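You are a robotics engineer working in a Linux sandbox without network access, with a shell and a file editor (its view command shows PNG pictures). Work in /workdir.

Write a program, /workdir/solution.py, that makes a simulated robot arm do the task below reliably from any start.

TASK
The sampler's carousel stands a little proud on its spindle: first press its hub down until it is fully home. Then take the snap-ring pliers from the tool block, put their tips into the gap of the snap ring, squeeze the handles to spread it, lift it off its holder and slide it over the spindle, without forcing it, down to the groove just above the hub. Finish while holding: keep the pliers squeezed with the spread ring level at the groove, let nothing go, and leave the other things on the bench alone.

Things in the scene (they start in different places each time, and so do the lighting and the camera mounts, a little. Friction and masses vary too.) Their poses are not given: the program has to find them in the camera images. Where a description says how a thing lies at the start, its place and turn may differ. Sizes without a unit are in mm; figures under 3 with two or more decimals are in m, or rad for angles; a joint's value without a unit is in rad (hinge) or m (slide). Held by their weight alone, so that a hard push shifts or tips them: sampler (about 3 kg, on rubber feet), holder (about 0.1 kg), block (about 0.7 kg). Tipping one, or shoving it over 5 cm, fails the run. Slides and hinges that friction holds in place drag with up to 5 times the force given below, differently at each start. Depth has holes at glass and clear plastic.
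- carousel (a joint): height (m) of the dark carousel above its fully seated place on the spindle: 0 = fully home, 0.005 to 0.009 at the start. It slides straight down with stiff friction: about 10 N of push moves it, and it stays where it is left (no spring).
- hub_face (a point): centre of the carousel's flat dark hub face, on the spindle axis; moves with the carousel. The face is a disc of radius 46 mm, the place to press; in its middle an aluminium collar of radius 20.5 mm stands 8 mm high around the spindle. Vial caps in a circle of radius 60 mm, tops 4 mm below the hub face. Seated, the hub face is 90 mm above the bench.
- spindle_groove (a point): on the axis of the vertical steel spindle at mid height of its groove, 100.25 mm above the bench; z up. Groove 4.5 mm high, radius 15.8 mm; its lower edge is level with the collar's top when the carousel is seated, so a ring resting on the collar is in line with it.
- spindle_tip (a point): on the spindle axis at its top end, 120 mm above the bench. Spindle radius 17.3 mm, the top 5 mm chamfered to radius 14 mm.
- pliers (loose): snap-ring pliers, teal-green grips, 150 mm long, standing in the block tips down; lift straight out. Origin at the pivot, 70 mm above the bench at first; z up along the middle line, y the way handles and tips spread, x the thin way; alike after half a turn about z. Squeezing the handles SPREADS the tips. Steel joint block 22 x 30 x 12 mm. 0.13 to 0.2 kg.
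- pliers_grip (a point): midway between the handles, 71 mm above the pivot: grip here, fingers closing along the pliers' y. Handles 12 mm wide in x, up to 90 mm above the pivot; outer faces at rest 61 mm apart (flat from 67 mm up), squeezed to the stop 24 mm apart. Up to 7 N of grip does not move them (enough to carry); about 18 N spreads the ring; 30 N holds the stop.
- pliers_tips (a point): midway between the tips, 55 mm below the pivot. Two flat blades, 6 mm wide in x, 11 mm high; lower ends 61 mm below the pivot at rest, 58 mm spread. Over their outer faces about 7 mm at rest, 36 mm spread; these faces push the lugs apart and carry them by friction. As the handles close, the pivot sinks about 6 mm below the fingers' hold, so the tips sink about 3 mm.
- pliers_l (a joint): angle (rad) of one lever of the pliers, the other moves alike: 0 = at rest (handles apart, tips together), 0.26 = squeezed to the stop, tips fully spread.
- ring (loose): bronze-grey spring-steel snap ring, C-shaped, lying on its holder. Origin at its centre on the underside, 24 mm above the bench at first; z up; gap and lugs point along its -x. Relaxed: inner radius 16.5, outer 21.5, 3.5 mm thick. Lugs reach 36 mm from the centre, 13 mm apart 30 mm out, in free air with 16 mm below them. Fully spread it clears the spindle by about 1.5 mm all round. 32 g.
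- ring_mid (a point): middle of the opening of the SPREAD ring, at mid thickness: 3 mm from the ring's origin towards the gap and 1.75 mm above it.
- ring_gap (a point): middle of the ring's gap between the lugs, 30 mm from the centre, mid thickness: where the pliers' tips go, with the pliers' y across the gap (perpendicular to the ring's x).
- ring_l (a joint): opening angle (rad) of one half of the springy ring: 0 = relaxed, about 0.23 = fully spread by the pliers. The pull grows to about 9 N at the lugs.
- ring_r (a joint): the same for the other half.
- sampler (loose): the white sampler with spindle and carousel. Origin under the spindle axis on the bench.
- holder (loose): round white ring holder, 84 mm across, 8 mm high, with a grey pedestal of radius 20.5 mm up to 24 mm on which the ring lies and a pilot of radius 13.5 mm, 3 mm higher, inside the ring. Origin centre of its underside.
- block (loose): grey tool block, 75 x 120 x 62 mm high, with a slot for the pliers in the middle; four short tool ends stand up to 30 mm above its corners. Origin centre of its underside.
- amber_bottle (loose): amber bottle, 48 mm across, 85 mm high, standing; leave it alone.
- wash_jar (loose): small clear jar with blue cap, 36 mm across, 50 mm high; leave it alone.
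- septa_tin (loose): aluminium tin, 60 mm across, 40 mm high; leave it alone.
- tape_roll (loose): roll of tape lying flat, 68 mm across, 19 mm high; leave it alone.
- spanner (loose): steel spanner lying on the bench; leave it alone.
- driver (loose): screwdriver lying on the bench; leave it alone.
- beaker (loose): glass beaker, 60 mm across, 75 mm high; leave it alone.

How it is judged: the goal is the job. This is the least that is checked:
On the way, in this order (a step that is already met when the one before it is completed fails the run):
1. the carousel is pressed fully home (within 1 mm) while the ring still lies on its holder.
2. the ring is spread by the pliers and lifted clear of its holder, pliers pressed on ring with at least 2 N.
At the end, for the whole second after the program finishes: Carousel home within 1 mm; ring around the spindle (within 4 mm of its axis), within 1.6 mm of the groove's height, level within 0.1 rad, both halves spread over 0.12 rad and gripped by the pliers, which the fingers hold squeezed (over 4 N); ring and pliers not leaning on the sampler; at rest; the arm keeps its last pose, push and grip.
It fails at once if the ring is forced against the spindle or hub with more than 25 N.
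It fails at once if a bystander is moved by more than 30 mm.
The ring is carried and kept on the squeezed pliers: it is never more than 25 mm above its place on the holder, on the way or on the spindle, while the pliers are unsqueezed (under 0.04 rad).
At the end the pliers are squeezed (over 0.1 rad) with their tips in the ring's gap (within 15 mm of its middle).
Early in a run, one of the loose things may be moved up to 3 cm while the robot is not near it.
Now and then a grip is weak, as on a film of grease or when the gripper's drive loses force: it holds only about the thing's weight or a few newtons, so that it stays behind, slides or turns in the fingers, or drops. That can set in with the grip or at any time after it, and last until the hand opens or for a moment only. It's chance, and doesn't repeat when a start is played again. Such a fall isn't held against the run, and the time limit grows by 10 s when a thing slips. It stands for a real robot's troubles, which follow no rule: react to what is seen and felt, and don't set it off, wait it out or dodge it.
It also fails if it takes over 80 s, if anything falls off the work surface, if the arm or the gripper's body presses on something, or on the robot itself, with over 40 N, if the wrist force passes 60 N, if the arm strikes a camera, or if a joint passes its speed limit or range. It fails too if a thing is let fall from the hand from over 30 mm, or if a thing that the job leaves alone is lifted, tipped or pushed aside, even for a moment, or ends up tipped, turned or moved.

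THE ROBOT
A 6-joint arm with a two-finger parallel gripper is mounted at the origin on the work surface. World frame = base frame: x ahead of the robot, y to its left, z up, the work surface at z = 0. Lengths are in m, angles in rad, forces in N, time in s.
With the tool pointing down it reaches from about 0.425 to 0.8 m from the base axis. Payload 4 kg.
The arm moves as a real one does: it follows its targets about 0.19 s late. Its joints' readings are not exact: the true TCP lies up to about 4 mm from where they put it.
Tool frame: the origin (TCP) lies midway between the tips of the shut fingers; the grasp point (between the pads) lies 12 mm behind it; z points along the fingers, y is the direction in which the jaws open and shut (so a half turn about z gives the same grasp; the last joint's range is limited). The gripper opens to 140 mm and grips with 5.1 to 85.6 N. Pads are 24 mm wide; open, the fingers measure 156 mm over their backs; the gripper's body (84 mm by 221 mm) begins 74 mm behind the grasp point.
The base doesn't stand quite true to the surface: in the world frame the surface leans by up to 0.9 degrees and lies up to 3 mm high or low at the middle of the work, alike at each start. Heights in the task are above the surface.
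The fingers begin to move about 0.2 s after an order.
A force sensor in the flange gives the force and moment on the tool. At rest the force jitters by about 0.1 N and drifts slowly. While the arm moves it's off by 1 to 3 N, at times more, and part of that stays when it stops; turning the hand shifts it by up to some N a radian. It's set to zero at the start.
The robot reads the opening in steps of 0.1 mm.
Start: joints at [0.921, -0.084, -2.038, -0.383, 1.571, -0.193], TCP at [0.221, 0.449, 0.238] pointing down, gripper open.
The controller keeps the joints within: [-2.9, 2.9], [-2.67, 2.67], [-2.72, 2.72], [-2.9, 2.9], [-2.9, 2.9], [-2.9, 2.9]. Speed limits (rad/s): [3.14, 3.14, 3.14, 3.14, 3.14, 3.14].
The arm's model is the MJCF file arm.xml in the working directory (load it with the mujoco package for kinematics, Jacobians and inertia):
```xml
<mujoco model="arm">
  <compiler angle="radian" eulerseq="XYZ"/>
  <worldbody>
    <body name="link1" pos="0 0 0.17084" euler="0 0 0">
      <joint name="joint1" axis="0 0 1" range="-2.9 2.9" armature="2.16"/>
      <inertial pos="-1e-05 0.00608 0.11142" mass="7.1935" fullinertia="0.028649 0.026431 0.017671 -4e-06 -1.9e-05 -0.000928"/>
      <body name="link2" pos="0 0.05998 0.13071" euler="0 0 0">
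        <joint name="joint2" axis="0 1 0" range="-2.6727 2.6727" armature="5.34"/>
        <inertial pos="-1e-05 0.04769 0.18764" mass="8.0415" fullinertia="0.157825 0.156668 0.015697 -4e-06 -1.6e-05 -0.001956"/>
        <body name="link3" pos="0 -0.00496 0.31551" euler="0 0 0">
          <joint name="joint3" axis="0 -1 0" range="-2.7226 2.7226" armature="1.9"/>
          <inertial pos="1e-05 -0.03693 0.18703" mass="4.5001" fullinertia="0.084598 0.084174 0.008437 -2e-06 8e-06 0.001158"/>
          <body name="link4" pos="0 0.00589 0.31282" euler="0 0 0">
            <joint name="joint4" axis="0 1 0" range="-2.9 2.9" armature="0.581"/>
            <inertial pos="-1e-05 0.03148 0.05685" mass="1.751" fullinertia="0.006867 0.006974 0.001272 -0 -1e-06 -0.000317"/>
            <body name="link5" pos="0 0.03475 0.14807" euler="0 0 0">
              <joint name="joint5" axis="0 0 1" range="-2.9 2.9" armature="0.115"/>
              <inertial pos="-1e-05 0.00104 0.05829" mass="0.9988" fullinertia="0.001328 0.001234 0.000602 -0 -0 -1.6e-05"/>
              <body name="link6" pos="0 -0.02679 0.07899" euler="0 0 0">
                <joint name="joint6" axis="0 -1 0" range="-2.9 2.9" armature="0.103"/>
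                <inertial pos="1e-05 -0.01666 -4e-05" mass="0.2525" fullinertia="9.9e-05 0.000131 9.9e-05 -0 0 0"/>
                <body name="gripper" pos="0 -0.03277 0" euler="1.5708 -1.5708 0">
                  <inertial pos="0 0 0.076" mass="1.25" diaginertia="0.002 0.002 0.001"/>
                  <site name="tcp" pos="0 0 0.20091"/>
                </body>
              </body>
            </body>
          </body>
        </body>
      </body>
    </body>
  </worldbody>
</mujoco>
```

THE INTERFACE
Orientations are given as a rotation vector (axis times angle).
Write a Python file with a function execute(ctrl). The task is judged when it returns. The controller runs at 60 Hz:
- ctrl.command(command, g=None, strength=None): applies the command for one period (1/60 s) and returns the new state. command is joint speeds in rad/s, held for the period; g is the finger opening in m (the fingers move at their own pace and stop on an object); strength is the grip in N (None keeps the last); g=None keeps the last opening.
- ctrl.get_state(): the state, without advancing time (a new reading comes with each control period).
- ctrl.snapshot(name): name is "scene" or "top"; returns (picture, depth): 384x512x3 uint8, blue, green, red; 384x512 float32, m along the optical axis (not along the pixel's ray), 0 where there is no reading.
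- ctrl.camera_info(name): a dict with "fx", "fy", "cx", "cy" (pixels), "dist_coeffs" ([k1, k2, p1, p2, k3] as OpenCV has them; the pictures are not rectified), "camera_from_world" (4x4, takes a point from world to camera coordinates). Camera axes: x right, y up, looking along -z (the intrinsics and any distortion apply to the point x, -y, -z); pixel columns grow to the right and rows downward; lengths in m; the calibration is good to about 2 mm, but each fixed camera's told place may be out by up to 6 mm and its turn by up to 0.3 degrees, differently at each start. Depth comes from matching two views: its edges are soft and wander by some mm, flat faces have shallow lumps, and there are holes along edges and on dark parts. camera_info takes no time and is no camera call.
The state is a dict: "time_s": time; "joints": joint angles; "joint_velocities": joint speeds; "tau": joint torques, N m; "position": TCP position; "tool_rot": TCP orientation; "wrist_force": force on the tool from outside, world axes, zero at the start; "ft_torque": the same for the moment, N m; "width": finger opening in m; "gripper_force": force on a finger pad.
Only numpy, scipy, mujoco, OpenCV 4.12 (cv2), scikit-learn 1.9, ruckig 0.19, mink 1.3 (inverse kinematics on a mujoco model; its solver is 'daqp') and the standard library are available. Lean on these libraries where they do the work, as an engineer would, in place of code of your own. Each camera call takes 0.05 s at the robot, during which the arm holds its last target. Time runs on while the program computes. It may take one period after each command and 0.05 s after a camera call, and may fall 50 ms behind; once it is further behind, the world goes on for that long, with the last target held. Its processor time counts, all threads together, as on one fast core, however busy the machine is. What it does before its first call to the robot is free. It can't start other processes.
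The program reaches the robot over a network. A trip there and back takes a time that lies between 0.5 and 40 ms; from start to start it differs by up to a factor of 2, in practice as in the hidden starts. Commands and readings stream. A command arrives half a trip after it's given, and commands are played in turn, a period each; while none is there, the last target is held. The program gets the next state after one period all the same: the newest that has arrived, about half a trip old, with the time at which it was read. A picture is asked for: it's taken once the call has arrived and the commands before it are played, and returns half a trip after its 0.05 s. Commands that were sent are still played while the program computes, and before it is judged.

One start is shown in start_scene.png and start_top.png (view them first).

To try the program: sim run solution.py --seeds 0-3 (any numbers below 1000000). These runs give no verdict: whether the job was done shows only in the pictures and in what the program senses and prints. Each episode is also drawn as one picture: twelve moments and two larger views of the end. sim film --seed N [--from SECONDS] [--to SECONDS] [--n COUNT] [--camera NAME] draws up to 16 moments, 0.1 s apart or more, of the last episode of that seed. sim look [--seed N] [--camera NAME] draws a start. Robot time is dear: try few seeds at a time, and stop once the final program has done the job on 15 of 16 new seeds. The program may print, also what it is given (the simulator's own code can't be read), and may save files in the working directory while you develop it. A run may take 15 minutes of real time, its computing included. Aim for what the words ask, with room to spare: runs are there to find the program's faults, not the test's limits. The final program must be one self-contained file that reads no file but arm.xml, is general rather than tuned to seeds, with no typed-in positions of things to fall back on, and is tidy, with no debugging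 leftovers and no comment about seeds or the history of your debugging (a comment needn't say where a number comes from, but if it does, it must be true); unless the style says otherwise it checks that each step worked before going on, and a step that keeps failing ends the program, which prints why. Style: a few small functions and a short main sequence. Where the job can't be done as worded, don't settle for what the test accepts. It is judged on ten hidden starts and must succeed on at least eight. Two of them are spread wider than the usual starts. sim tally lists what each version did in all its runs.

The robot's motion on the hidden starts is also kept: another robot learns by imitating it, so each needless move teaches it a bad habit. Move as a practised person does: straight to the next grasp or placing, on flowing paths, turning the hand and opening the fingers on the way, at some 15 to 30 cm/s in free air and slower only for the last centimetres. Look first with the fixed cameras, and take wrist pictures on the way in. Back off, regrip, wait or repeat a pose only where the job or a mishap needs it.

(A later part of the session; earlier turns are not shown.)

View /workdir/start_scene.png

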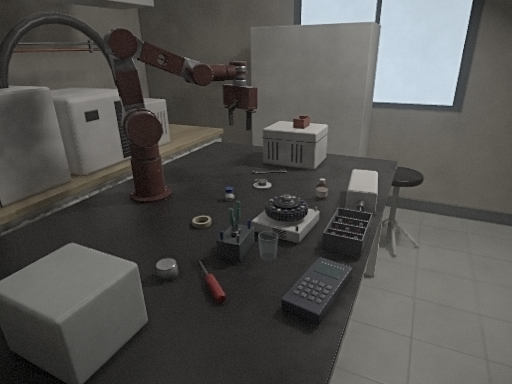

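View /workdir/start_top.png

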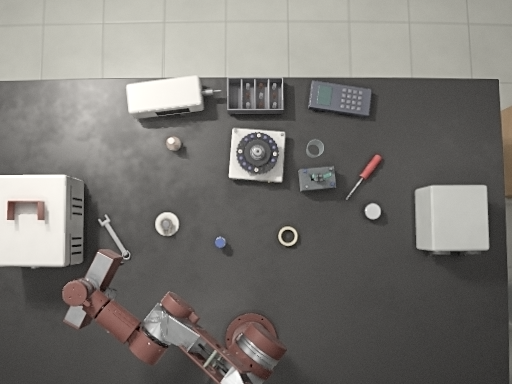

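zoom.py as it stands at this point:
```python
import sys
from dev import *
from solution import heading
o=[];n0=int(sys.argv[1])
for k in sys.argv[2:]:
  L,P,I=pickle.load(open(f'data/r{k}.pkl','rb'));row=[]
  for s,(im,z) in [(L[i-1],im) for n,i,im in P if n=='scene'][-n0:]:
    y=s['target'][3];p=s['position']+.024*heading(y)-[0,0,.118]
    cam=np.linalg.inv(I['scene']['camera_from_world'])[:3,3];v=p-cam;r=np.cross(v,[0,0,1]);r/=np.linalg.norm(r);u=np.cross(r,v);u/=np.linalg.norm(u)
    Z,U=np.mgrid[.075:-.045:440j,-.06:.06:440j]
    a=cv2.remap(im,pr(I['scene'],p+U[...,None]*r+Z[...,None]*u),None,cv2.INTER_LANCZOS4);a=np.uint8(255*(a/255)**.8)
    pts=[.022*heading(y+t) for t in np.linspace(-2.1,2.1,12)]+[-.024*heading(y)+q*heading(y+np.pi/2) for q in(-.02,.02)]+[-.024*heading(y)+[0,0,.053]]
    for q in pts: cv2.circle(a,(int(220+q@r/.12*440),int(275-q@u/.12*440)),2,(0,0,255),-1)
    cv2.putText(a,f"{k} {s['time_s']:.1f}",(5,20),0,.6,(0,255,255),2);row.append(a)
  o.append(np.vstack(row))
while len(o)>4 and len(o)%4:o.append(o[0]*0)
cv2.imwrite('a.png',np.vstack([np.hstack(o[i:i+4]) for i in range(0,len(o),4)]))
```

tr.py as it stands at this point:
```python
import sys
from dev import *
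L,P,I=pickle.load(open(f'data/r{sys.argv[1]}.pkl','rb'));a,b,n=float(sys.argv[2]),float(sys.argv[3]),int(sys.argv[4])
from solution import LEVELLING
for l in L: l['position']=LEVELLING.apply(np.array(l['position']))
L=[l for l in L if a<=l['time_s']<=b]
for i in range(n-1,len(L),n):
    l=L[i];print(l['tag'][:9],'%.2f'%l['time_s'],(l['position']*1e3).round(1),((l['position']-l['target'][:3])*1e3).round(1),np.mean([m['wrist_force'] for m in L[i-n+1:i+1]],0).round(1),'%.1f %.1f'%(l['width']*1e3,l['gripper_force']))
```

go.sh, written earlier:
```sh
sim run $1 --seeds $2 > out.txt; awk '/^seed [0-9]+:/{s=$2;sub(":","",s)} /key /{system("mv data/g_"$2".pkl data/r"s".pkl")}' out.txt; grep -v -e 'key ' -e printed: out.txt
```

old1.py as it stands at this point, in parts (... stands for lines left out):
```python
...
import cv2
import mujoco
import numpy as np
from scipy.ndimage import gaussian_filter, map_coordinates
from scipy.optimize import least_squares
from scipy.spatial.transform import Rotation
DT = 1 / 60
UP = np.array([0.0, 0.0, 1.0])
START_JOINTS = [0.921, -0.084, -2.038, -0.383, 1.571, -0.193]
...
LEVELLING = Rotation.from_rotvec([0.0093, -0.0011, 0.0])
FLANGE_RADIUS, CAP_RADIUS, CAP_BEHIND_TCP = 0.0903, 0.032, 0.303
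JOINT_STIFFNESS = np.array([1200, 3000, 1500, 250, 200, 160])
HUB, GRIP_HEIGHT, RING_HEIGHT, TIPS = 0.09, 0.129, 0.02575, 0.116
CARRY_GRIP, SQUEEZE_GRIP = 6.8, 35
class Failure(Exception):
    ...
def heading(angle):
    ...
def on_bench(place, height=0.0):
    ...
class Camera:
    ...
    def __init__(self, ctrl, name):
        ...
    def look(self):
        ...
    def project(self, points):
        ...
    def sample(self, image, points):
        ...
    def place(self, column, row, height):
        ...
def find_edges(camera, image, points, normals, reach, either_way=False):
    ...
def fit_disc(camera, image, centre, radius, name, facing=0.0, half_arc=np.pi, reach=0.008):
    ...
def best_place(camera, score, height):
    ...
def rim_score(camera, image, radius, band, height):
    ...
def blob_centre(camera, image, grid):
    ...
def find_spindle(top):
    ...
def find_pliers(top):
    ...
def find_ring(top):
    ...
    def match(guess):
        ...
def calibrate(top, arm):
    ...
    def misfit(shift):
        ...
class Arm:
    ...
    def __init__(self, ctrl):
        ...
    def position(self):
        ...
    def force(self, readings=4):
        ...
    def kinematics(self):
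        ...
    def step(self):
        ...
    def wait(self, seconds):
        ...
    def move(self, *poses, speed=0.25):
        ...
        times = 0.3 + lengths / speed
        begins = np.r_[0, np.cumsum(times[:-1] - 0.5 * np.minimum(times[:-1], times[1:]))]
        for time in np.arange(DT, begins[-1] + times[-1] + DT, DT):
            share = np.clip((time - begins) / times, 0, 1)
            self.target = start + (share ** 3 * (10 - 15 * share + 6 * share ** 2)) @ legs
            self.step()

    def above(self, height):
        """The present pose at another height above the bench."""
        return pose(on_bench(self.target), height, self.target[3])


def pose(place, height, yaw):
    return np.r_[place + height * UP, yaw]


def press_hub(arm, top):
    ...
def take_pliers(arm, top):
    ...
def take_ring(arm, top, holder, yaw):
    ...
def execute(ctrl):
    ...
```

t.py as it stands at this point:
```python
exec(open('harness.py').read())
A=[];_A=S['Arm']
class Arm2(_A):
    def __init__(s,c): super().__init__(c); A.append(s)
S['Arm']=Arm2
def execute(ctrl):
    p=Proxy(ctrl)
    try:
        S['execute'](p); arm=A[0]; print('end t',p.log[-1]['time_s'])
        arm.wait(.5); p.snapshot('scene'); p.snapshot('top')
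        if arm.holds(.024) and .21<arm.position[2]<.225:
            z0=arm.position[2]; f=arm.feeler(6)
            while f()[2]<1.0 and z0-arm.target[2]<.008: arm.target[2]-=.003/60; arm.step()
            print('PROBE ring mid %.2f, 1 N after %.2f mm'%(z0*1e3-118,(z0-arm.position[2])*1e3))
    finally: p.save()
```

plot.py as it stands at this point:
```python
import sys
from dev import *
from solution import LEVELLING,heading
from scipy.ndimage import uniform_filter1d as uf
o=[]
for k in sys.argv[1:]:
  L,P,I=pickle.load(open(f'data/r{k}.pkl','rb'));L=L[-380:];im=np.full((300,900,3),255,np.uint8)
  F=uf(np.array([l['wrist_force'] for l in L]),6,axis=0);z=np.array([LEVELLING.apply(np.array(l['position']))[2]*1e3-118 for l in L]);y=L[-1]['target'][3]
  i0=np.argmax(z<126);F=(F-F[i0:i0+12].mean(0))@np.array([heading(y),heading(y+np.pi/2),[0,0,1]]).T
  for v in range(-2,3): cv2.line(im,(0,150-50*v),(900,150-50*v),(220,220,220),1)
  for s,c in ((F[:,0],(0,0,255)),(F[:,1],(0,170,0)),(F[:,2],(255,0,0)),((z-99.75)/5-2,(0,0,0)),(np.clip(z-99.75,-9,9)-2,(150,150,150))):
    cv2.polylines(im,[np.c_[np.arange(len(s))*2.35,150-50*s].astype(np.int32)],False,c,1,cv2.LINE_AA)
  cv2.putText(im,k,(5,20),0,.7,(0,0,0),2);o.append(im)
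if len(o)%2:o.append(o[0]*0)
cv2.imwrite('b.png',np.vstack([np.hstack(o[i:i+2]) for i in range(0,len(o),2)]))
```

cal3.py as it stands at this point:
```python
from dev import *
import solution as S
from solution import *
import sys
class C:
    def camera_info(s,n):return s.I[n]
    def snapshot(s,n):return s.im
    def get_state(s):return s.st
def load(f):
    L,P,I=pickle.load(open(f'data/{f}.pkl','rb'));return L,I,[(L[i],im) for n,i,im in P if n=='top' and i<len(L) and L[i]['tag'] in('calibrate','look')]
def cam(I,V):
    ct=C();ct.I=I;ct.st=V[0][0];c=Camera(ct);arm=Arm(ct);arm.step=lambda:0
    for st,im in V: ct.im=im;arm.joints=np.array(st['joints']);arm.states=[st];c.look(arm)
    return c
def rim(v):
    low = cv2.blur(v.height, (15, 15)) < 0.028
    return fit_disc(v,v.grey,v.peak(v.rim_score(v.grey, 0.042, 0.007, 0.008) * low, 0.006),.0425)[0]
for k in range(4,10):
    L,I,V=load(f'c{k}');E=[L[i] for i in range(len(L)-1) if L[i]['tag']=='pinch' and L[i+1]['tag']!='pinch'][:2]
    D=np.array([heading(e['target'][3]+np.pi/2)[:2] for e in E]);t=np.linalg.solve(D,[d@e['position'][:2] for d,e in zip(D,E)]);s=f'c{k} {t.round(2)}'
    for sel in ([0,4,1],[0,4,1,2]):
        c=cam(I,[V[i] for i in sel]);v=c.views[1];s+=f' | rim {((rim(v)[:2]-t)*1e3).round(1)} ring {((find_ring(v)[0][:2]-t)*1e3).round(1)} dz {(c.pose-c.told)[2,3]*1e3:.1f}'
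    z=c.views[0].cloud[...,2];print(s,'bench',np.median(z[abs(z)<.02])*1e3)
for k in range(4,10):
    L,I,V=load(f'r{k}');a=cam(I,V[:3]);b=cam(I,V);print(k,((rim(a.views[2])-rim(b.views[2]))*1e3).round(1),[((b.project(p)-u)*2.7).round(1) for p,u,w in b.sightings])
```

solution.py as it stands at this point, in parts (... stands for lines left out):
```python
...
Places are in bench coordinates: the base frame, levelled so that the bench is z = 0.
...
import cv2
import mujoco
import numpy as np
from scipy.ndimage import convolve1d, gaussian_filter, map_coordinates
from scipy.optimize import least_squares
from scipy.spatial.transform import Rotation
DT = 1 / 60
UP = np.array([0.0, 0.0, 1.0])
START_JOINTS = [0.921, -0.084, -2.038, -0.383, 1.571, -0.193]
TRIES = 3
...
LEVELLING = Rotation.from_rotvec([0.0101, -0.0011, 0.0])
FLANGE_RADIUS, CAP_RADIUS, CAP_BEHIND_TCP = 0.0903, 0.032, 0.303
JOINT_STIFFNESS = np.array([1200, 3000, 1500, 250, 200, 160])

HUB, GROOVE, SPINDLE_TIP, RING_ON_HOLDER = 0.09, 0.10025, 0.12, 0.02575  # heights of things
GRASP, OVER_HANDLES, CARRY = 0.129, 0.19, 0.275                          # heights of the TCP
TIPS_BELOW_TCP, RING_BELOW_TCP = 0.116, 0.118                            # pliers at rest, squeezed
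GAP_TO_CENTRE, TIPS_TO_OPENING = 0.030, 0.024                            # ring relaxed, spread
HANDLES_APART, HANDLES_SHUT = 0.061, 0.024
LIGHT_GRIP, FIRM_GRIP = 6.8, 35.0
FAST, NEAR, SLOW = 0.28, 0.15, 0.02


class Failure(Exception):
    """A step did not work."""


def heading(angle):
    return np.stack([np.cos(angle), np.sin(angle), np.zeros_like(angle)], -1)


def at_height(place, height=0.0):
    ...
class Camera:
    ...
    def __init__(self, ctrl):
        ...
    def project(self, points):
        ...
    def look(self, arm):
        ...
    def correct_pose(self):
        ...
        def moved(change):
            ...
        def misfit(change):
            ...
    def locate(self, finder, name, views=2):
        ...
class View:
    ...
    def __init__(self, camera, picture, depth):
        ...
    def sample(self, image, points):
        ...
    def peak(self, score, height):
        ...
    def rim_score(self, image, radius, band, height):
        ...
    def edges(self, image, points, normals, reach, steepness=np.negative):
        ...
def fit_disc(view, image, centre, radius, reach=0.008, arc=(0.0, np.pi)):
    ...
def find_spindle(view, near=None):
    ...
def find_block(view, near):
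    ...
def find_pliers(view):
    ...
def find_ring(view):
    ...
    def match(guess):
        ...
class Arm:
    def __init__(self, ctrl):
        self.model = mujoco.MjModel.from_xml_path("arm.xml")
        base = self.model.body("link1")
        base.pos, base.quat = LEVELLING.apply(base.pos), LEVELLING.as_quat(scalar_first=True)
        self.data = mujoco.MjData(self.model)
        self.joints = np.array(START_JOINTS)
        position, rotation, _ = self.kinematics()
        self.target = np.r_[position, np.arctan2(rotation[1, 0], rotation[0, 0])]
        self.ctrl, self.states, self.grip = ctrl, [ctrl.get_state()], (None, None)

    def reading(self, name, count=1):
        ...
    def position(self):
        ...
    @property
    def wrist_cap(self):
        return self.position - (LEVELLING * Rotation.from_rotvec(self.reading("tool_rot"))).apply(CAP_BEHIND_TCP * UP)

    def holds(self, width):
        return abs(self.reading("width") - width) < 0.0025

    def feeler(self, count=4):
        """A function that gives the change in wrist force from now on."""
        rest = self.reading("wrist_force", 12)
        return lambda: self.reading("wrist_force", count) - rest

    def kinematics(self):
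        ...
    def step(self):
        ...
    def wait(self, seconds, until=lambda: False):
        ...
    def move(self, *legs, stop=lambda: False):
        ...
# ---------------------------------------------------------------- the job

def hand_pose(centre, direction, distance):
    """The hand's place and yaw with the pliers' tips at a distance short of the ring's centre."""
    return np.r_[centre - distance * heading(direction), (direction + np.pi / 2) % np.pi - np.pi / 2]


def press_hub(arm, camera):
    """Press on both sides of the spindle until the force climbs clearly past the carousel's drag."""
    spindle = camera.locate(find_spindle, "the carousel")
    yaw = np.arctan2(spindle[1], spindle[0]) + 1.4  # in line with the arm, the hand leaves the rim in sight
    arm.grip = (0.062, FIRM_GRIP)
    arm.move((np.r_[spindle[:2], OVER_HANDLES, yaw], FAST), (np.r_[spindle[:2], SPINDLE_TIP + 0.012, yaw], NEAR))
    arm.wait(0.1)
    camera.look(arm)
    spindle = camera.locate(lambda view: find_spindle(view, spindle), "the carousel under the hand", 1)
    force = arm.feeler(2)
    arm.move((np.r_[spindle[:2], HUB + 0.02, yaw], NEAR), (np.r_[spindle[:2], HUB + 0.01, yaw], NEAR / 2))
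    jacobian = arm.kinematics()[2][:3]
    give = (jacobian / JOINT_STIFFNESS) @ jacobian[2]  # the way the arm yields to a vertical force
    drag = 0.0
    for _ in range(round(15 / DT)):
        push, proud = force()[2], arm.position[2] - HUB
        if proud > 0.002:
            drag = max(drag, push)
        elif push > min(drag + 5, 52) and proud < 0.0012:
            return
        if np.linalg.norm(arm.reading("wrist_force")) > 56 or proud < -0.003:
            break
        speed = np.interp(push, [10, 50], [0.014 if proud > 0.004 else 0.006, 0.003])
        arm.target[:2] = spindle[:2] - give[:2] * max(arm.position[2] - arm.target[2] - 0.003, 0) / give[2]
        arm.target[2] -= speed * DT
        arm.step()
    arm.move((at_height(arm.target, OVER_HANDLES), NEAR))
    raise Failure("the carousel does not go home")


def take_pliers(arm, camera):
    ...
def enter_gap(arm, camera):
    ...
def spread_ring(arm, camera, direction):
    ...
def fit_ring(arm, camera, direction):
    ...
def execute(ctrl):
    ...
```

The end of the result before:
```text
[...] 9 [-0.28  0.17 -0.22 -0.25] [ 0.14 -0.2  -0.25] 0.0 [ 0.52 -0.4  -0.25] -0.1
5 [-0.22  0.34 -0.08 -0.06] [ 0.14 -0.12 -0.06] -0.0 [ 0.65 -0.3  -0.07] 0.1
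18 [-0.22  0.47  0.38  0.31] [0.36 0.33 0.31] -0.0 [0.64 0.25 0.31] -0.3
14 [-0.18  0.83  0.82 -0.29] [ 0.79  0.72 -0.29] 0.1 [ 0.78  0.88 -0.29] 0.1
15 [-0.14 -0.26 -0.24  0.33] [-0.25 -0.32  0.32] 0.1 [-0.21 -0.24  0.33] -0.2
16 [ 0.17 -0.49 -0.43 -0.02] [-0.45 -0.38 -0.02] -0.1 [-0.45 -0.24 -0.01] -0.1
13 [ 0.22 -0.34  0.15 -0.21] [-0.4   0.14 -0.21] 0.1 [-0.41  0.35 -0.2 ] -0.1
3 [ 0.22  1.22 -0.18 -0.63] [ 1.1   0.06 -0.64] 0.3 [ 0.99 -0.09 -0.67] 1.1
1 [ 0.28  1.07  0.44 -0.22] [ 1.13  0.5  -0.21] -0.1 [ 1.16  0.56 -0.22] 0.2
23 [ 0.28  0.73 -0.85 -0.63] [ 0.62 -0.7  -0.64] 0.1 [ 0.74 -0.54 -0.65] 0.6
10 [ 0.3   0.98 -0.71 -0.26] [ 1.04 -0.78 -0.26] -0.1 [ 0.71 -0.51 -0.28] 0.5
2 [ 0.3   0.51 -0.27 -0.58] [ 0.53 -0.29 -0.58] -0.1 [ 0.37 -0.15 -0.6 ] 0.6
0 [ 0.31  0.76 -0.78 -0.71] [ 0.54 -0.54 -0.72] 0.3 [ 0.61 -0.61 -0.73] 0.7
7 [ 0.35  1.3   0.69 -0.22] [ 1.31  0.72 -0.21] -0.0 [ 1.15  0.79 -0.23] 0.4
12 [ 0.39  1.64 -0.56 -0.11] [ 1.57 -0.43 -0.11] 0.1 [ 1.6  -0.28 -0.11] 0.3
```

```bash
cd /workdir; python - <<'E'
s=open('solution.py').read()
def rep(a,b):
    global s
    assert a in s,a
    s=s.replace(a,b)
rep('''    """A step did not work."""
''','''    """The job cannot go on."""


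class Mishap(Failure):
    """A step did not work, but is worth another try."""
''')
rep("self.ctrl, self.states, self.grip = ctrl, [ctrl.get_state()], (None, None)","self.ctrl, self.states, self.grip, self.home = ctrl, [ctrl.get_state()], (None, None), position.copy()")
rep('''    def feeler''','''    def above(self, height):
        return at_height(self.target, height)

    def feeler''')
a=s.index("def press_hub")
s=s[:a]+'''def push_home(arm, force):
    """Push straight down until the hub is at its seated height and the force has climbed past its drag."""
    place, jacobian = arm.target[:2].copy(), arm.kinematics()[2][:3]
    give = (jacobian / JOINT_STIFFNESS) @ jacobian[2]  # the way the arm yields to a vertical force
    drag = 0.0
    for _ in range(round(15 / DT)):
        push, proud = force()[2], arm.position[2] - HUB
        if proud > 0.002:
            drag = max(drag, push)
        elif push > min(drag + 5, 52) and proud < 0.0012:
            return True
        if np.linalg.norm(force()) > 55 or proud < -0.003:
            break
        arm.target[:2] = place - give[:2] / give[2] * max(arm.position[2] - arm.target[2] - 0.002, 0)
        arm.target[2] -= np.interp(push, [10, 50], [0.014 if proud > 0.004 else 0.006, 0.003]) * DT
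        arm.step()
    return False


def press_hub(arm, camera):
    """Seat the carousel with a fingertip on each side of the spindle."""
    spindle = camera.locate(find_spindle, "the carousel")
    yaw = np.arctan2(spindle[1], spindle[0]) + 1.4  # in line with the arm, the hand leaves the rim in sight
    arm.grip = (0.062, FIRM_GRIP)
    arm.move((np.r_[spindle[:2], OVER_HANDLES, yaw], FAST), (np.r_[spindle[:2], SPINDLE_TIP + 0.012, yaw], NEAR))
    arm.wait(0.1)
    camera.look(arm)
    hub = np.r_[camera.locate(lambda view: find_spindle(view, spindle), "the carousel under the hand"), yaw]
    force = arm.feeler(2)
    seated = arm.move((at_height(hub, HUB + 0.026), NEAR), (at_height(hub, HUB + 0.0105), NEAR / 2),
                      stop=lambda: force()[2] > 8) and push_home(arm, force)
    arm.target[:3] = arm.position
    if not seated:
        raise Mishap("the carousel did not go home")


def take_pliers(arm, camera):
    """Grip the handles too lightly to move them. Returns the grasp pose."""
    grasp = camera.locate(find_pliers, "the pliers in their block")
    arm.grip = (HANDLES_APART + 0.03, LIGHT_GRIP)
    arm.move((arm.above(max(arm.target[2], OVER_HANDLES - 0.015)), FAST),
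             (at_height(grasp, OVER_HANDLES), FAST), (grasp, NEAR))
    arm.grip = CARRYING
    arm.wait(0.3)
    camera.look(arm)
    arm.wait(0.5, until=lambda: arm.reading("gripper_force", 3) > 0.9 * LIGHT_GRIP)
    return grasp


def enter_gap(arm, centre, direction):
    """Carry the pliers to the ring and bring their tips between its lugs.

    The lugs narrow outwards, so the tips come down at their root, just above the pedestal, and slide out.
    """
    gap = at_height(hand_pose(centre, direction, GAP_TO_CENTRE), RING_ON_HOLDER + TIPS_BELOW_TCP)
    root = at_height(hand_pose(centre, direction, GAP_TO_CENTRE - 0.007), gap[2] + 0.0035)
    if not arm.move((arm.above(GRASP + 0.006), SLOW), (arm.above(OVER_HANDLES), NEAR), (arm.above(CARRY), FAST),
                    (at_height(root, CARRY), FAST), (at_height(root, root[2] + 0.015), FAST), (root, 2 * SLOW),
                    stop=lambda: not arm.holds(HANDLES_APART)):
        raise Mishap("the pliers are not in the hand")
    if not arm.move((at_height(gap, root[2]), 2 * SLOW), (gap, SLOW), stop=lambda: arm.reading("wrist_force", 6)[2] > 3):
        raise Mishap("the pliers' tips did not go into the gap")


def spread_ring(arm, camera, direction):
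    """Squeeze to the stop while the hand makes up for the tips sinking and drawing the ring in."""
    start, follow = arm.target, np.r_[0.0015 * heading(direction) + (RING_BELOW_TCP - TIPS_BELOW_TCP) * UP, 0]
    first = len(arm.states)
    for share in np.linspace(0, 1, 45):
        arm.grip = (np.interp(share, [0, 1], [CARRYING[0], HANDLES_SHUT - 0.008]), FIRM_GRIP)
        arm.target = start + min(2 * share, 1) * follow
        arm.step()
    camera.look(arm)
    arm.wait(0.5, until=lambda: arm.reading("gripper_force", 3) > 0.9 * FIRM_GRIP)
    if not arm.holds(HANDLES_SHUT):
        raise Mishap("the handles did not close to their stop")
    # Near the stop the pliers alone resist with about 11 N, with the ring on them with about 16 N.
    if not any(s["gripper_force"] > 13.5 for s in arm.states[first:] if 0.026 < s["width"] < 0.038):
        raise Mishap("the pliers did not catch the ring")


def slide_down(arm):
    """Lower the ring to the collar, giving way to sideways pushes. False if it is blocked or let go."""
    force = arm.feeler(6)
    while (above_groove := arm.target[2] - RING_BELOW_TCP - GROOVE) > -0.0006:
        if force()[2] > 3.5 or not arm.holds(HANDLES_SHUT):
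            return False
        sideways = force()[:2] - np.clip(force()[:2], -0.7, 0.7)
        arm.target[:3] += np.r_[0.003 * sideways, -np.interp(above_groove, [0, 0.006], [SLOW / 3, SLOW])] * DT
        arm.step()
    return True


def fit_ring(arm, camera, direction):
    """Slide the ring over the spindle until the collar levels it, then hold it just clear, in line with the groove."""
    for _ in range(TRIES):
        over = hand_pose(camera.locate(find_spindle, "the carousel"), direction, TIPS_TO_OPENING)
        if arm.move((arm.above(arm.target[2] + 0.005), SLOW), (arm.above(CARRY), FAST), (at_height(over, CARRY), FAST),
                    (at_height(over, SPINDLE_TIP + RING_BELOW_TCP + 0.007), NEAR / 2),
                    stop=lambda: not arm.holds(HANDLES_SHUT)):
            arm.wait(0.1)
            camera.look(arm)
            if find_ring(camera.views[-1]):
                raise Mishap("the ring stayed on its holder")
            if slide_down(arm):
                arm.move((arm.above(arm.target[2] + 0.0012), SLOW))
                arm.wait(0.3)
                if arm.holds(HANDLES_SHUT):
                    return
        if not arm.holds(HANDLES_SHUT):
            raise Mishap("the grip gave way under the spread ring")
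        print("the ring caught on the spindle")
        look_afresh(arm, camera)
    raise Failure("the ring does not go over the spindle")


def return_pliers(arm, grasp):
    """Stand the pliers, if still held, back in their block, feeling for the slot, and open the hand."""
    arm.grip = CARRYING
    arm.wait(0.6)
    if arm.holds(HANDLES_APART):
        for shift in (0, 0.006, -0.006, 0.012, -0.012):
            slot = grasp + np.r_[shift * heading(grasp[3]), 0]
            height = OVER_HANDLES + 0.025 if shift else CARRY
            arm.move((arm.above(height), NEAR), (at_height(slot, height), FAST), (at_height(slot, OVER_HANDLES + 0.025), NEAR))
            force = arm.feeler()
            arm.move((slot, 2 * SLOW), stop=lambda: force()[2] > 4)
            if arm.position[2] < GRASP + 0.03:
                break
        else:
            raise Failure("the pliers do not go back into their block")
    arm.grip = (HANDLES_APART + 0.03, LIGHT_GRIP)
    arm.wait(0.4)


def use_pliers(arm, camera):
    grasp = take_pliers(arm, camera)
    centre, direction = camera.locate(find_ring, "the ring on its holder", 3)
    try:
        enter_gap(arm, centre, direction)
        spread_ring(arm, camera, direction)
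        fit_ring(arm, camera, direction)
    except Mishap:
        return_pliers(arm, grasp)
        raise


def look_afresh(arm, camera):
    """Swing the arm out of the camera's way, to the nearer side, and replace the views by a new one."""
    aside = np.r_[arm.home[0], np.copysign(arm.home[1], arm.target[1]), CARRY, arm.target[3]]
    arm.move((arm.above(CARRY), NEAR), (aside, FAST))
    arm.wait(0.3)
    camera.look(arm)
    del camera.views[:-1]


def with_retries(step, arm, camera):
    for _ in range(TRIES - 1):
        try:
            return step(arm, camera)
        except Mishap as mishap:
            print(f"{mishap}: trying again")
            look_afresh(arm, camera)
    step(arm, camera)


def execute(ctrl):
    camera, arm = Camera(ctrl), Arm(ctrl)
    try:
        camera.look(arm)
        with_retries(press_hub, arm, camera)
        with_retries(use_pliers, arm, camera)
        print("holding the spread ring at the groove")
    except Failure as failure:
        print(f"stopped: {failure}")
'''
rep("FAST, NEAR","CARRYING = (HANDLES_APART - 0.005, LIGHT_GRIP)                           # opening, strength\nFAST, NEAR")
open('solution.py','w').write(s)
s=open('t.py').read()
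s=s.replace("print('end t',p.log[-1]['time_s'])","print('end t',p.log[-1]['time_s'],'ringF %.1f'%max([l['gripper_force'] for l in p.log if .026<l['width']<.038]+[0]),'hub %.2f'%(min(S['LEVELLING'].apply(np.array(l['position']))[2] for l in p.log)*1e3),'drag %.1f'%np.median([l['wrist_force'][2] for l in p.log if l['tag']=='push_home']))")
open('t.py','w').write(s)
E
sed -i 's/L=L\[-380:\]/L=L[-280:]/; s/i0=np.argmax(z<126)/i0=np.argmax([l["tag"]=="slide_down" for l in L])/; s/\*2.35/*3.2/' plot.py
bash go.sh t.py 11-18 | grep -v drawn; python zoom.py 1 11 12 13 14 15 16 17 18; python plot.py 11 12 13 14 15 16 17 18
```

View /workdir/a.png

View /workdir/b.png

```text
seed 11: ran (23.12 s)
  peaks (forces smoothed over 0.04 s; joint_speed as a share of its limit): {'wrist_N': 38.98, 'joint_speed': 0.65}
    holding the spread ring at the groove
    end t 20.4167 ringF 16.2 hub 90.27 drag 9.8
    PROBE ring mid 100.78, 1 N after 1.03 mm
seed 12: ran (23.1 s)
  peaks (forces smoothed over 0.04 s; joint_speed as a share of its limit): {'wrist_N': 20.81, 'joint_speed': 0.34}
    holding the spread ring at the groove
    end t 20.275 ringF 16.2 hub 90.42 drag 9.8
    PROBE ring mid 100.80, 1 N after 1.59 mm
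seed 13: ran (22.46 s)
  peaks (forces smoothed over 0.04 s; joint_speed as a share of its limit): {'wrist_N': 25.2, 'joint_speed': 0.35}
    holding the spread ring at the groove
    end t 19.5083 ringF 16.1 hub 90.38 drag 10.0
    PROBE ring mid 100.80, 1 N after 2.08 mm
seed 14: ran (21.68 s)
  peaks (forces smoothed over 0.04 s; joint_speed as a share of its limit): {'wrist_N': 25.91, 'joint_speed': 0.46}
    holding the spread ring at the groove
    end t 18.7667 ringF 16.2 hub 90.33 drag 9.7
    PROBE ring mid 100.83, 1 N after 2.11 mm
seed 15: ran (21.44 s)
  peaks (forces smoothed over 0.04 s; joint_speed as a share of its limit): {'wrist_N': 29.92, 'joint_speed': 0.6}
    holding the spread ring at the groove
    end t 18.775 ringF 16.7 hub 90.32 drag 10.1
    PROBE ring mid 100.78, 1 N after 0.88 mm
seed 16: ran (21.65 s)
  peaks (forces smoothed over 0.04 s; joint_speed as a share of its limit): {'wrist_N': 35.28, 'joint_speed': 0.28}
    holding the spread ring at the groove
    end t 18.8083 ringF 15.8 hub 90.31 drag 9.6
    PROBE ring mid 100.82, 1 N after 1.74 mm
seed 17: ran (23.72 s)
  peaks (forces smoothed over 0.04 s; joint_speed as a share of its limit): {'wrist_N': 21.96, 'joint_speed': 0.52}
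    holding the spread ring at the groove
    end t 20.7833 ringF 15.9 hub 90.37 drag 10.0
    PROBE ring mid 100.79, 1 N after 2.06 mm
seed 18: ran (22.44 s)
  peaks (forces smoothed over 0.04 s; joint_speed as a share of its limit): {'wrist_N': 21.6, 'joint_speed': 0.61}
    holding the spread ring at the groove
    end t 19.4417 ringF 16.4 hub 90.38 drag 9.7
    PROBE ring mid 100.77, 1 N after 2.05 mm
8 run
```

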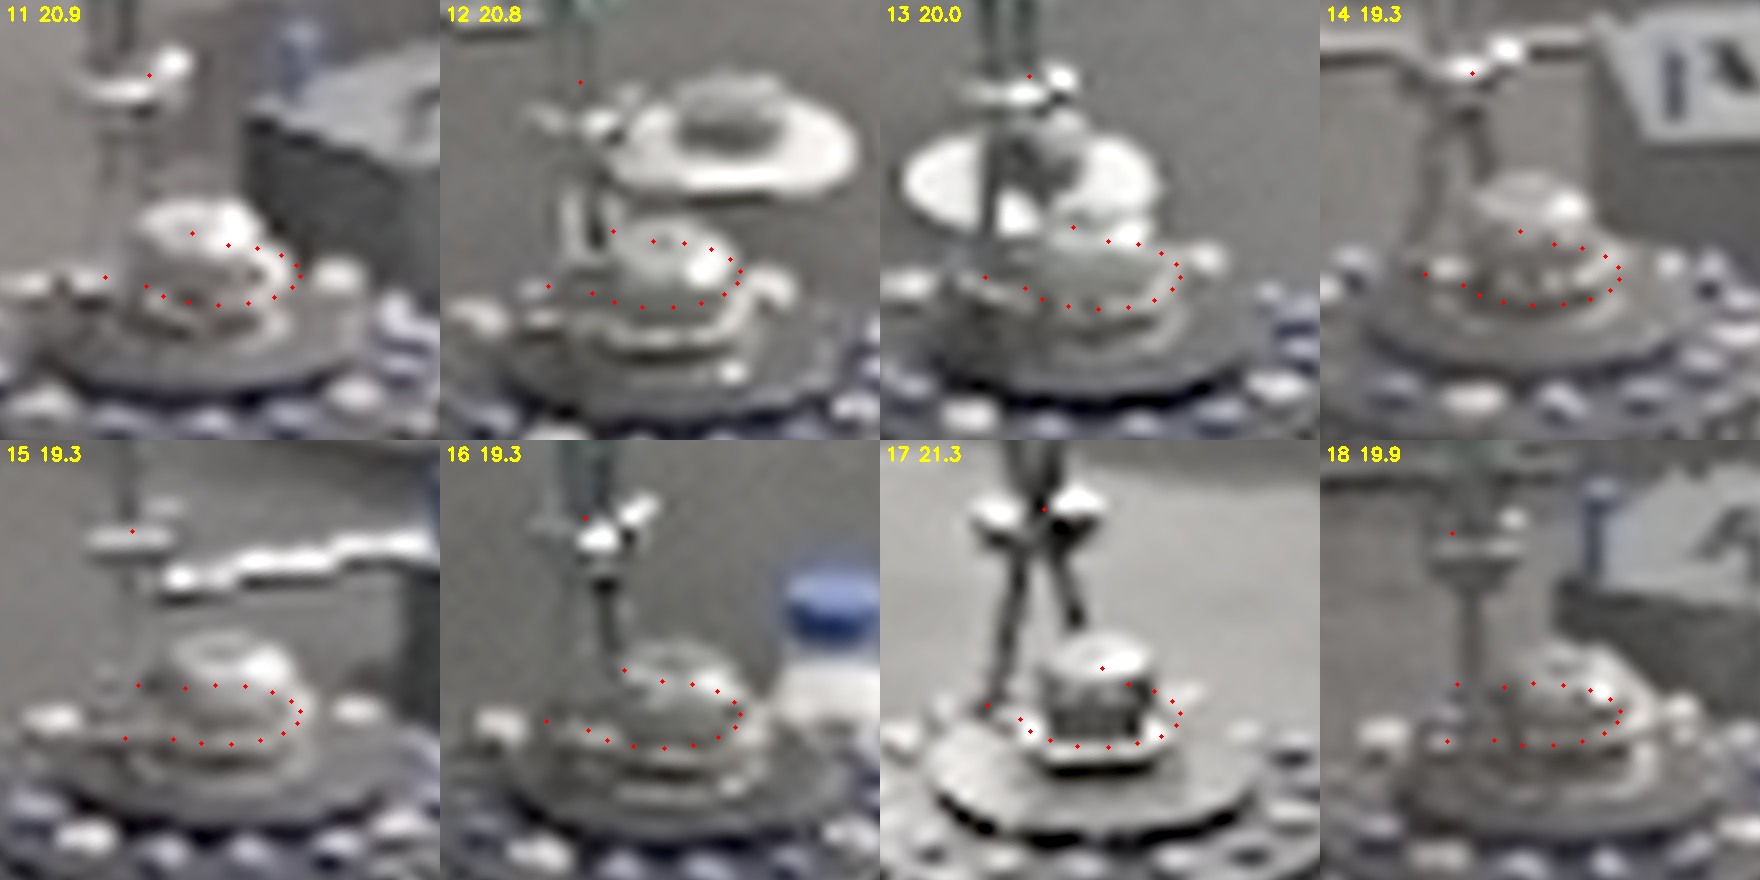

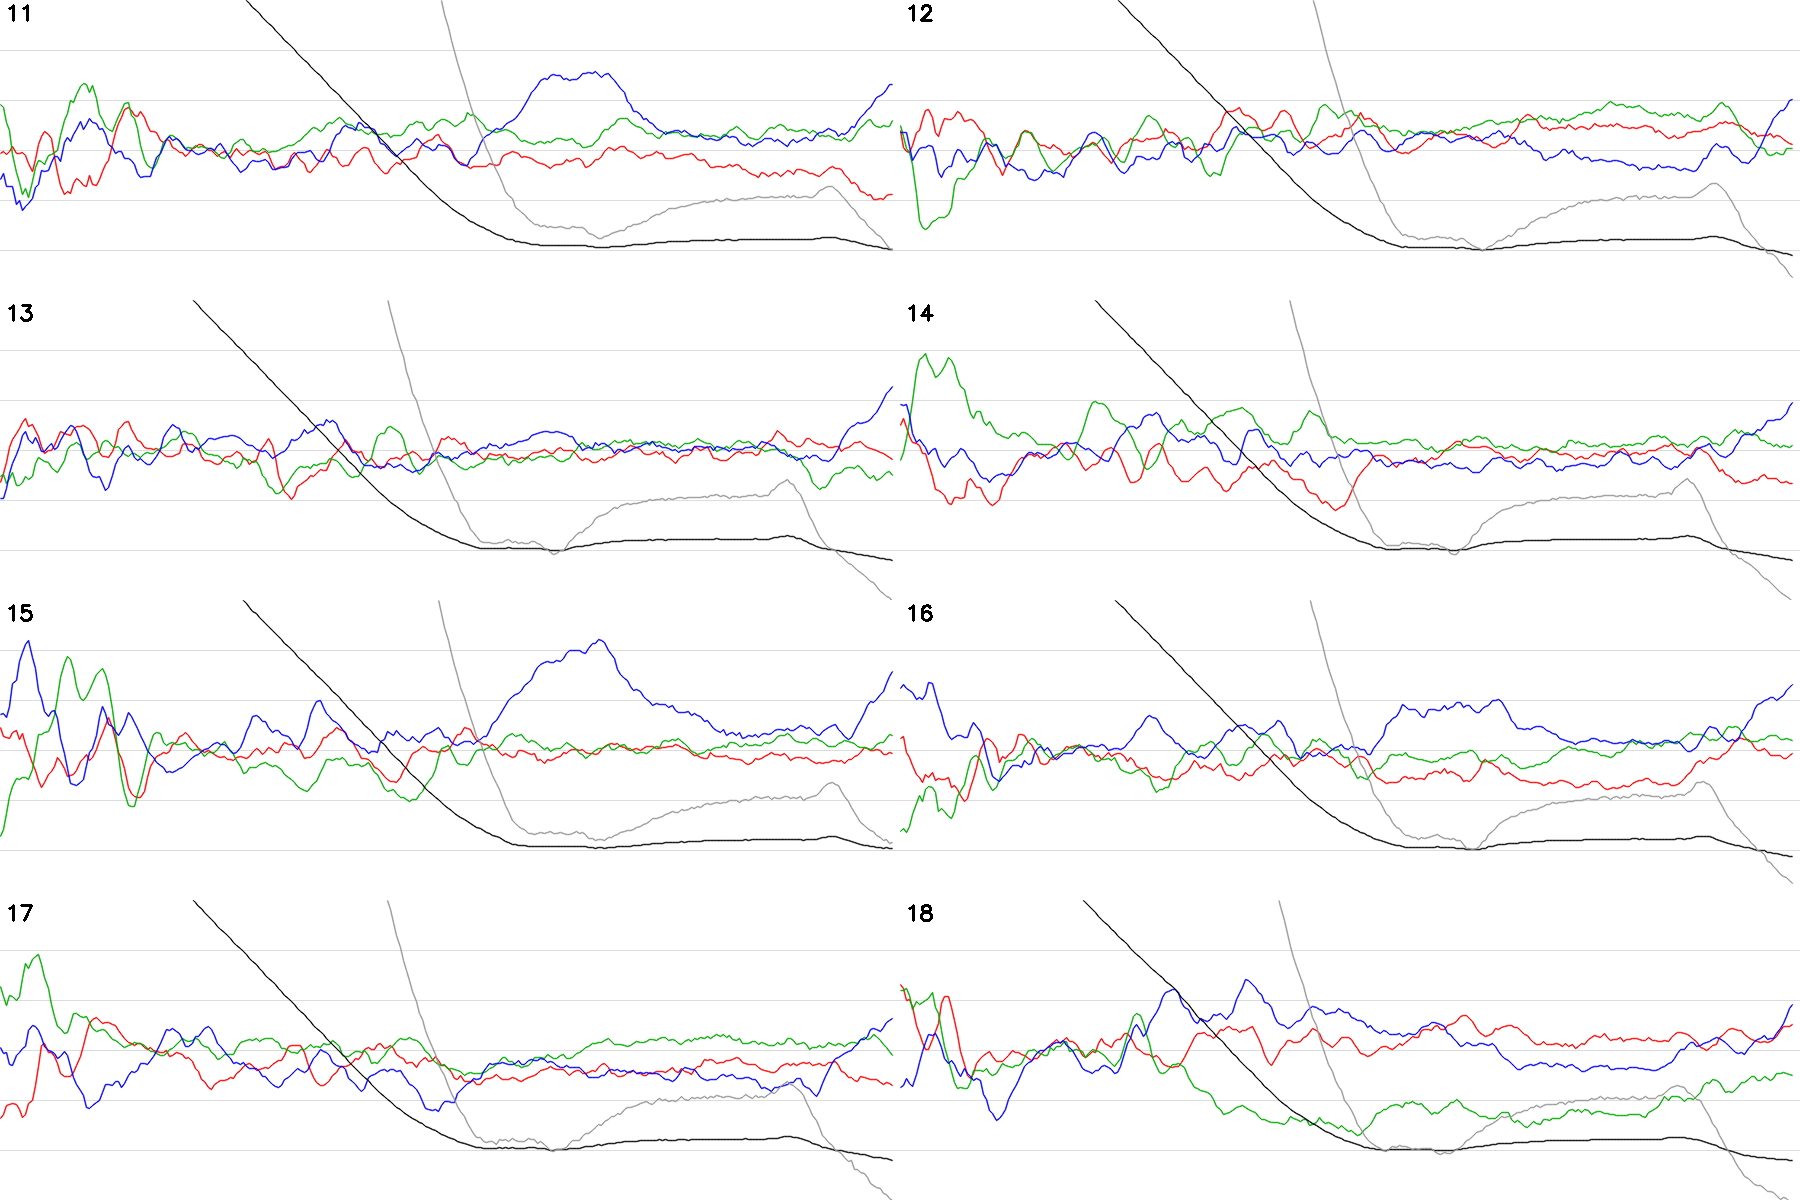

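```bash
cd /workdir; cat > cal4.py <<'E'
exec(open('cal3.py').read().split('for k in range(4,10)')[0])
for k in sys.argv[1:]:
    L,I,V=load(f'r{k}');c=cam(I,V);y=L[-1]['target'][3];M=heading(y+np.array([0,np.pi/2]));P=lambda l:LEVELLING.apply(np.array(l['position']))
    ce,d=find_ring(c.views[2]);pick=P([l for l in L if l['tag']=='spread_ring'][-1]);reach=ce-.0045*heading(y)-pick
    T=[l for l in L if l['tag'] in('slide_down','fit_ring')][-190:];z=np.array([P(l)[2]*1e3-118 for l in T]);F=np.array([l['wrist_force'] for l in T])
    i=np.argmax(z<122);F=F-F[(z>122)&(z<130)].mean(0);e=P(T[i])+reach-find_spindle(c.views[3])
    ch=(z<121)&(z>114);sh=(z<114)&(z>102)
    print(k,'yaw %.2f'%y,ce[:2].round(2),'reach',(M@reach*1e3).round(1),'err',(M@e*1e3).round(1),'chamfer',(M@F[ch].mean(0)).round(1),'%.1f'%np.convolve(F[ch,2],np.ones(5)/5).max(),'shaft',(M@F[sh].mean(0)).round(1),F[sh,2].mean().round(1))
E
python cal4.py 4 5 6 7 8 9 11 12 13 14 15 16 17 18; python tr.py 11 3.3 5.1 4
```

```text
4 yaw -0.47 [ 0.45 -0.32] reach [23.4 -0.7] err [-0.6 -0.5] chamfer [-0.4 -0. ] 0.8 shaft [-0.5  0.1] 0.2
5 yaw -0.04 [ 0.5  -0.22] reach [23.6 -0.8] err [-0.3 -0.7] chamfer [-0. -0.] 0.2 shaft [ 0.  -0.3] -0.7
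6 yaw 0.08 [ 0.42 -0.38] reach [23.3  0.1] err [-0.5  0.3] chamfer [-0.1 -0.3] 1.6 shaft [-0.2 -0.5] 0.8
7 yaw -0.22 [0.59 0.35] reach [23.8 -0.6] err [-0.1 -0.3] chamfer [-0.2  0.3] 0.8 shaft [-0.1  0.7] 0.8
8 yaw -0.40 [ 0.38 -0.36] reach [23.2 -0.2] err [-0.8  0. ] chamfer [-0.  -0.3] 1.3 shaft [ 0.2 -0.5] 0.0
9 yaw -0.23 [ 0.48 -0.28] reach [23.  -1.2] err [-1.  -1.1] chamfer [ 0.2 -0.2] 0.0 shaft [ 0.2 -0.2] 0.3
11 yaw -0.14 [ 0.49 -0.39] reach [23.  -2.3] err [-0.9 -2.3] chamfer [-0.2  0.3] 0.5 shaft [-0.1  0.4] 0.2
12 yaw -0.10 [0.54 0.39] reach [23.9  0.1] err [-0.1  0.3] chamfer [ 0.2 -0. ] 0.4 shaft [0.5 0.4] 0.3
13 yaw -0.20 [0.44 0.21] reach [24.   0.1] err [-0.1  0.3] chamfer [-0.3 -0.5] 0.3 shaft [-0.3 -0.2] -0.1
14 yaw -0.28 [ 0.43 -0.19] reach [23.8 -1. ] err [-0.3 -1. ] chamfer [-0.2 -0.2] 0.8 shaft [-0.5  0.2] 0.0
15 yaw 0.34 [ 0.57 -0.15] reach [23.2 -1.1] err [-0.7 -1. ] chamfer [ 0.2 -0.4] 1.0 shaft [-0.1 -0.4] 0.1
16 yaw -0.01 [0.55 0.18] reach [23.4  0.1] err [-0.5  0.4] chamfer [-0.3 -0.1] 0.4 shaft [-0.1  0.1] 0.2
17 yaw -0.54 [ 0.45 -0.43] reach [23.6 -0.5] err [-0.5 -0.4] chamfer [-0.1  0.1] -0.1 shaft [-0.1 -0. ] -0.5
18 yaw 0.30 [ 0.6  -0.22] reach [23.8 -0.9] err [-0.1 -0.7] chamfer [-0.1  0.1] 1.6 shaft [ 0.2 -1.2] 1.1
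press_hub 3.36 [434.6  83.5 107.9] [-0.1 -0.4  7.2] [ 1.1  0.2 -0.4] 62.0 0.0
press_hub 3.42 [434.5  83.6 104.6] [-0.2 -0.3  4.1] [ 0.9  0.2 -0.2] 62.0 0.0
push_home 3.49 [434.6  83.7 102.6] [ 0.4 -0.2  2.3] [ 1.5 -0.1  0.5] 62.0 0.0
push_home 3.56 [434.8  83.8 101.6] [ 0.3 -0.1  2.3] [ 0.7 -0.4  0.7] 62.0 0.0
push_home 3.62 [434.9  83.9 101.2] [ 0.9 -0.   2.8] [ 0.9 -0.7  0.6] 62.0 0.0
push_home 3.69 [435.   84.  100.7] [1.5 0.  3.2] [0.5 0.2 0.8] 62.0 0.0
push_home 3.76 [434.7  84.   99.8] [1.3 0.1 3.3] [0.6 0.1 0.6] 62.0 0.0
push_home 3.83 [434.2  84.1  98.8] [0.7 0.1 3.2] [ 1.5 -0.2 -0. ] 62.0 0.0
push_home 3.89 [433.9  84.1  97.8] [0.3 0.1 3.1] [ 1.1 -0.2  0.2] 62.0 0.0
push_home 3.96 [433.8  84.1  96.8] [0.1 0.2 3. ] [0.9 0.1 0.4] 62.0 0.0
push_home 4.03 [434.1  84.2  96.3] [0.8 0.2 3.5] [-3.  -0.   6.2] 61.9 3.0
push_home 4.09 [434.5  84.2  95.8] [1.8 0.2 3.9] [-6.5 -0.5 10.6] 61.9 4.9
push_home 4.16 [434.5  84.2  95. ] [1.9 0.2 4. ] [-6.1 -0.7 10.2] 61.9 4.9
push_home 4.22 [434.5  84.2  94.3] [2.1 0.2 4.3] [-4.7 -0.6 10.4] 61.9 4.9
push_home 4.29 [434.5  84.2  93.6] [2.3 0.2 4.3] [-3.4 -0.1 10.1] 62.0 4.9
push_home 4.36 [434.5  84.2  92.9] [1.9 0.2 3.9] [-2.  -0.5  9.9] 62.0 4.9
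push_home 4.42 [434.5  84.2  92.2] [1.6 0.2 3.7] [-1.1 -0.6 10.3] 62.0 4.9
push_home 4.49 [434.5  84.2  91.6] [1.3 0.2 3.4] [-1.5 -0.3 10.3] 62.0 4.9
push_home 4.56 [434.5  84.2  90.9] [1.1 0.2 3.1] [-2.  -0.1 10.2] 62.0 4.9
push_home 4.62 [434.6  84.2  90.4] [0.9 0.2 3. ] [-5.2 -0.3 14. ] 62.0 9.6
take_plie 4.69 [434.7  84.2  90.3] [ 0.2  0.1 -0.2] [-16.   -0.9  28.3] 62.1 16.7
take_plie 4.76 [434.8  84.2  90.3] [ 0.2  0.  -1.7] [-21.3  -1.1  34.9] 62.1 16.6
take_plie 4.83 [434.8  84.2  90.4] [ 0.2  0.  -6.1] [-13.8  -1.1  23. ] 62.1 7.6
take_plie 4.89 [434.2  84.3  90.6] [ -0.3   0.1 -14.8] [-3.6 -0.7  8. ] 65.6 2.3
take_plie 4.96 [432.9  84.3  91.7] [ -1.7   0.2 -26.9] [ 1.1 -0.1 -0.8] 77.5 0.0
take_plie 5.03 [432.4  84.5  96.7] [ -2.1  -0.  -38.1] [ 0.6 -1.5 -1.4] 87.5 0.0
take_plie 5.09 [432.6  84.3 105.6] [ -1.5  -2.  -44.9] [-0.6 -0.9 -0.8] 90.1 0.0
```

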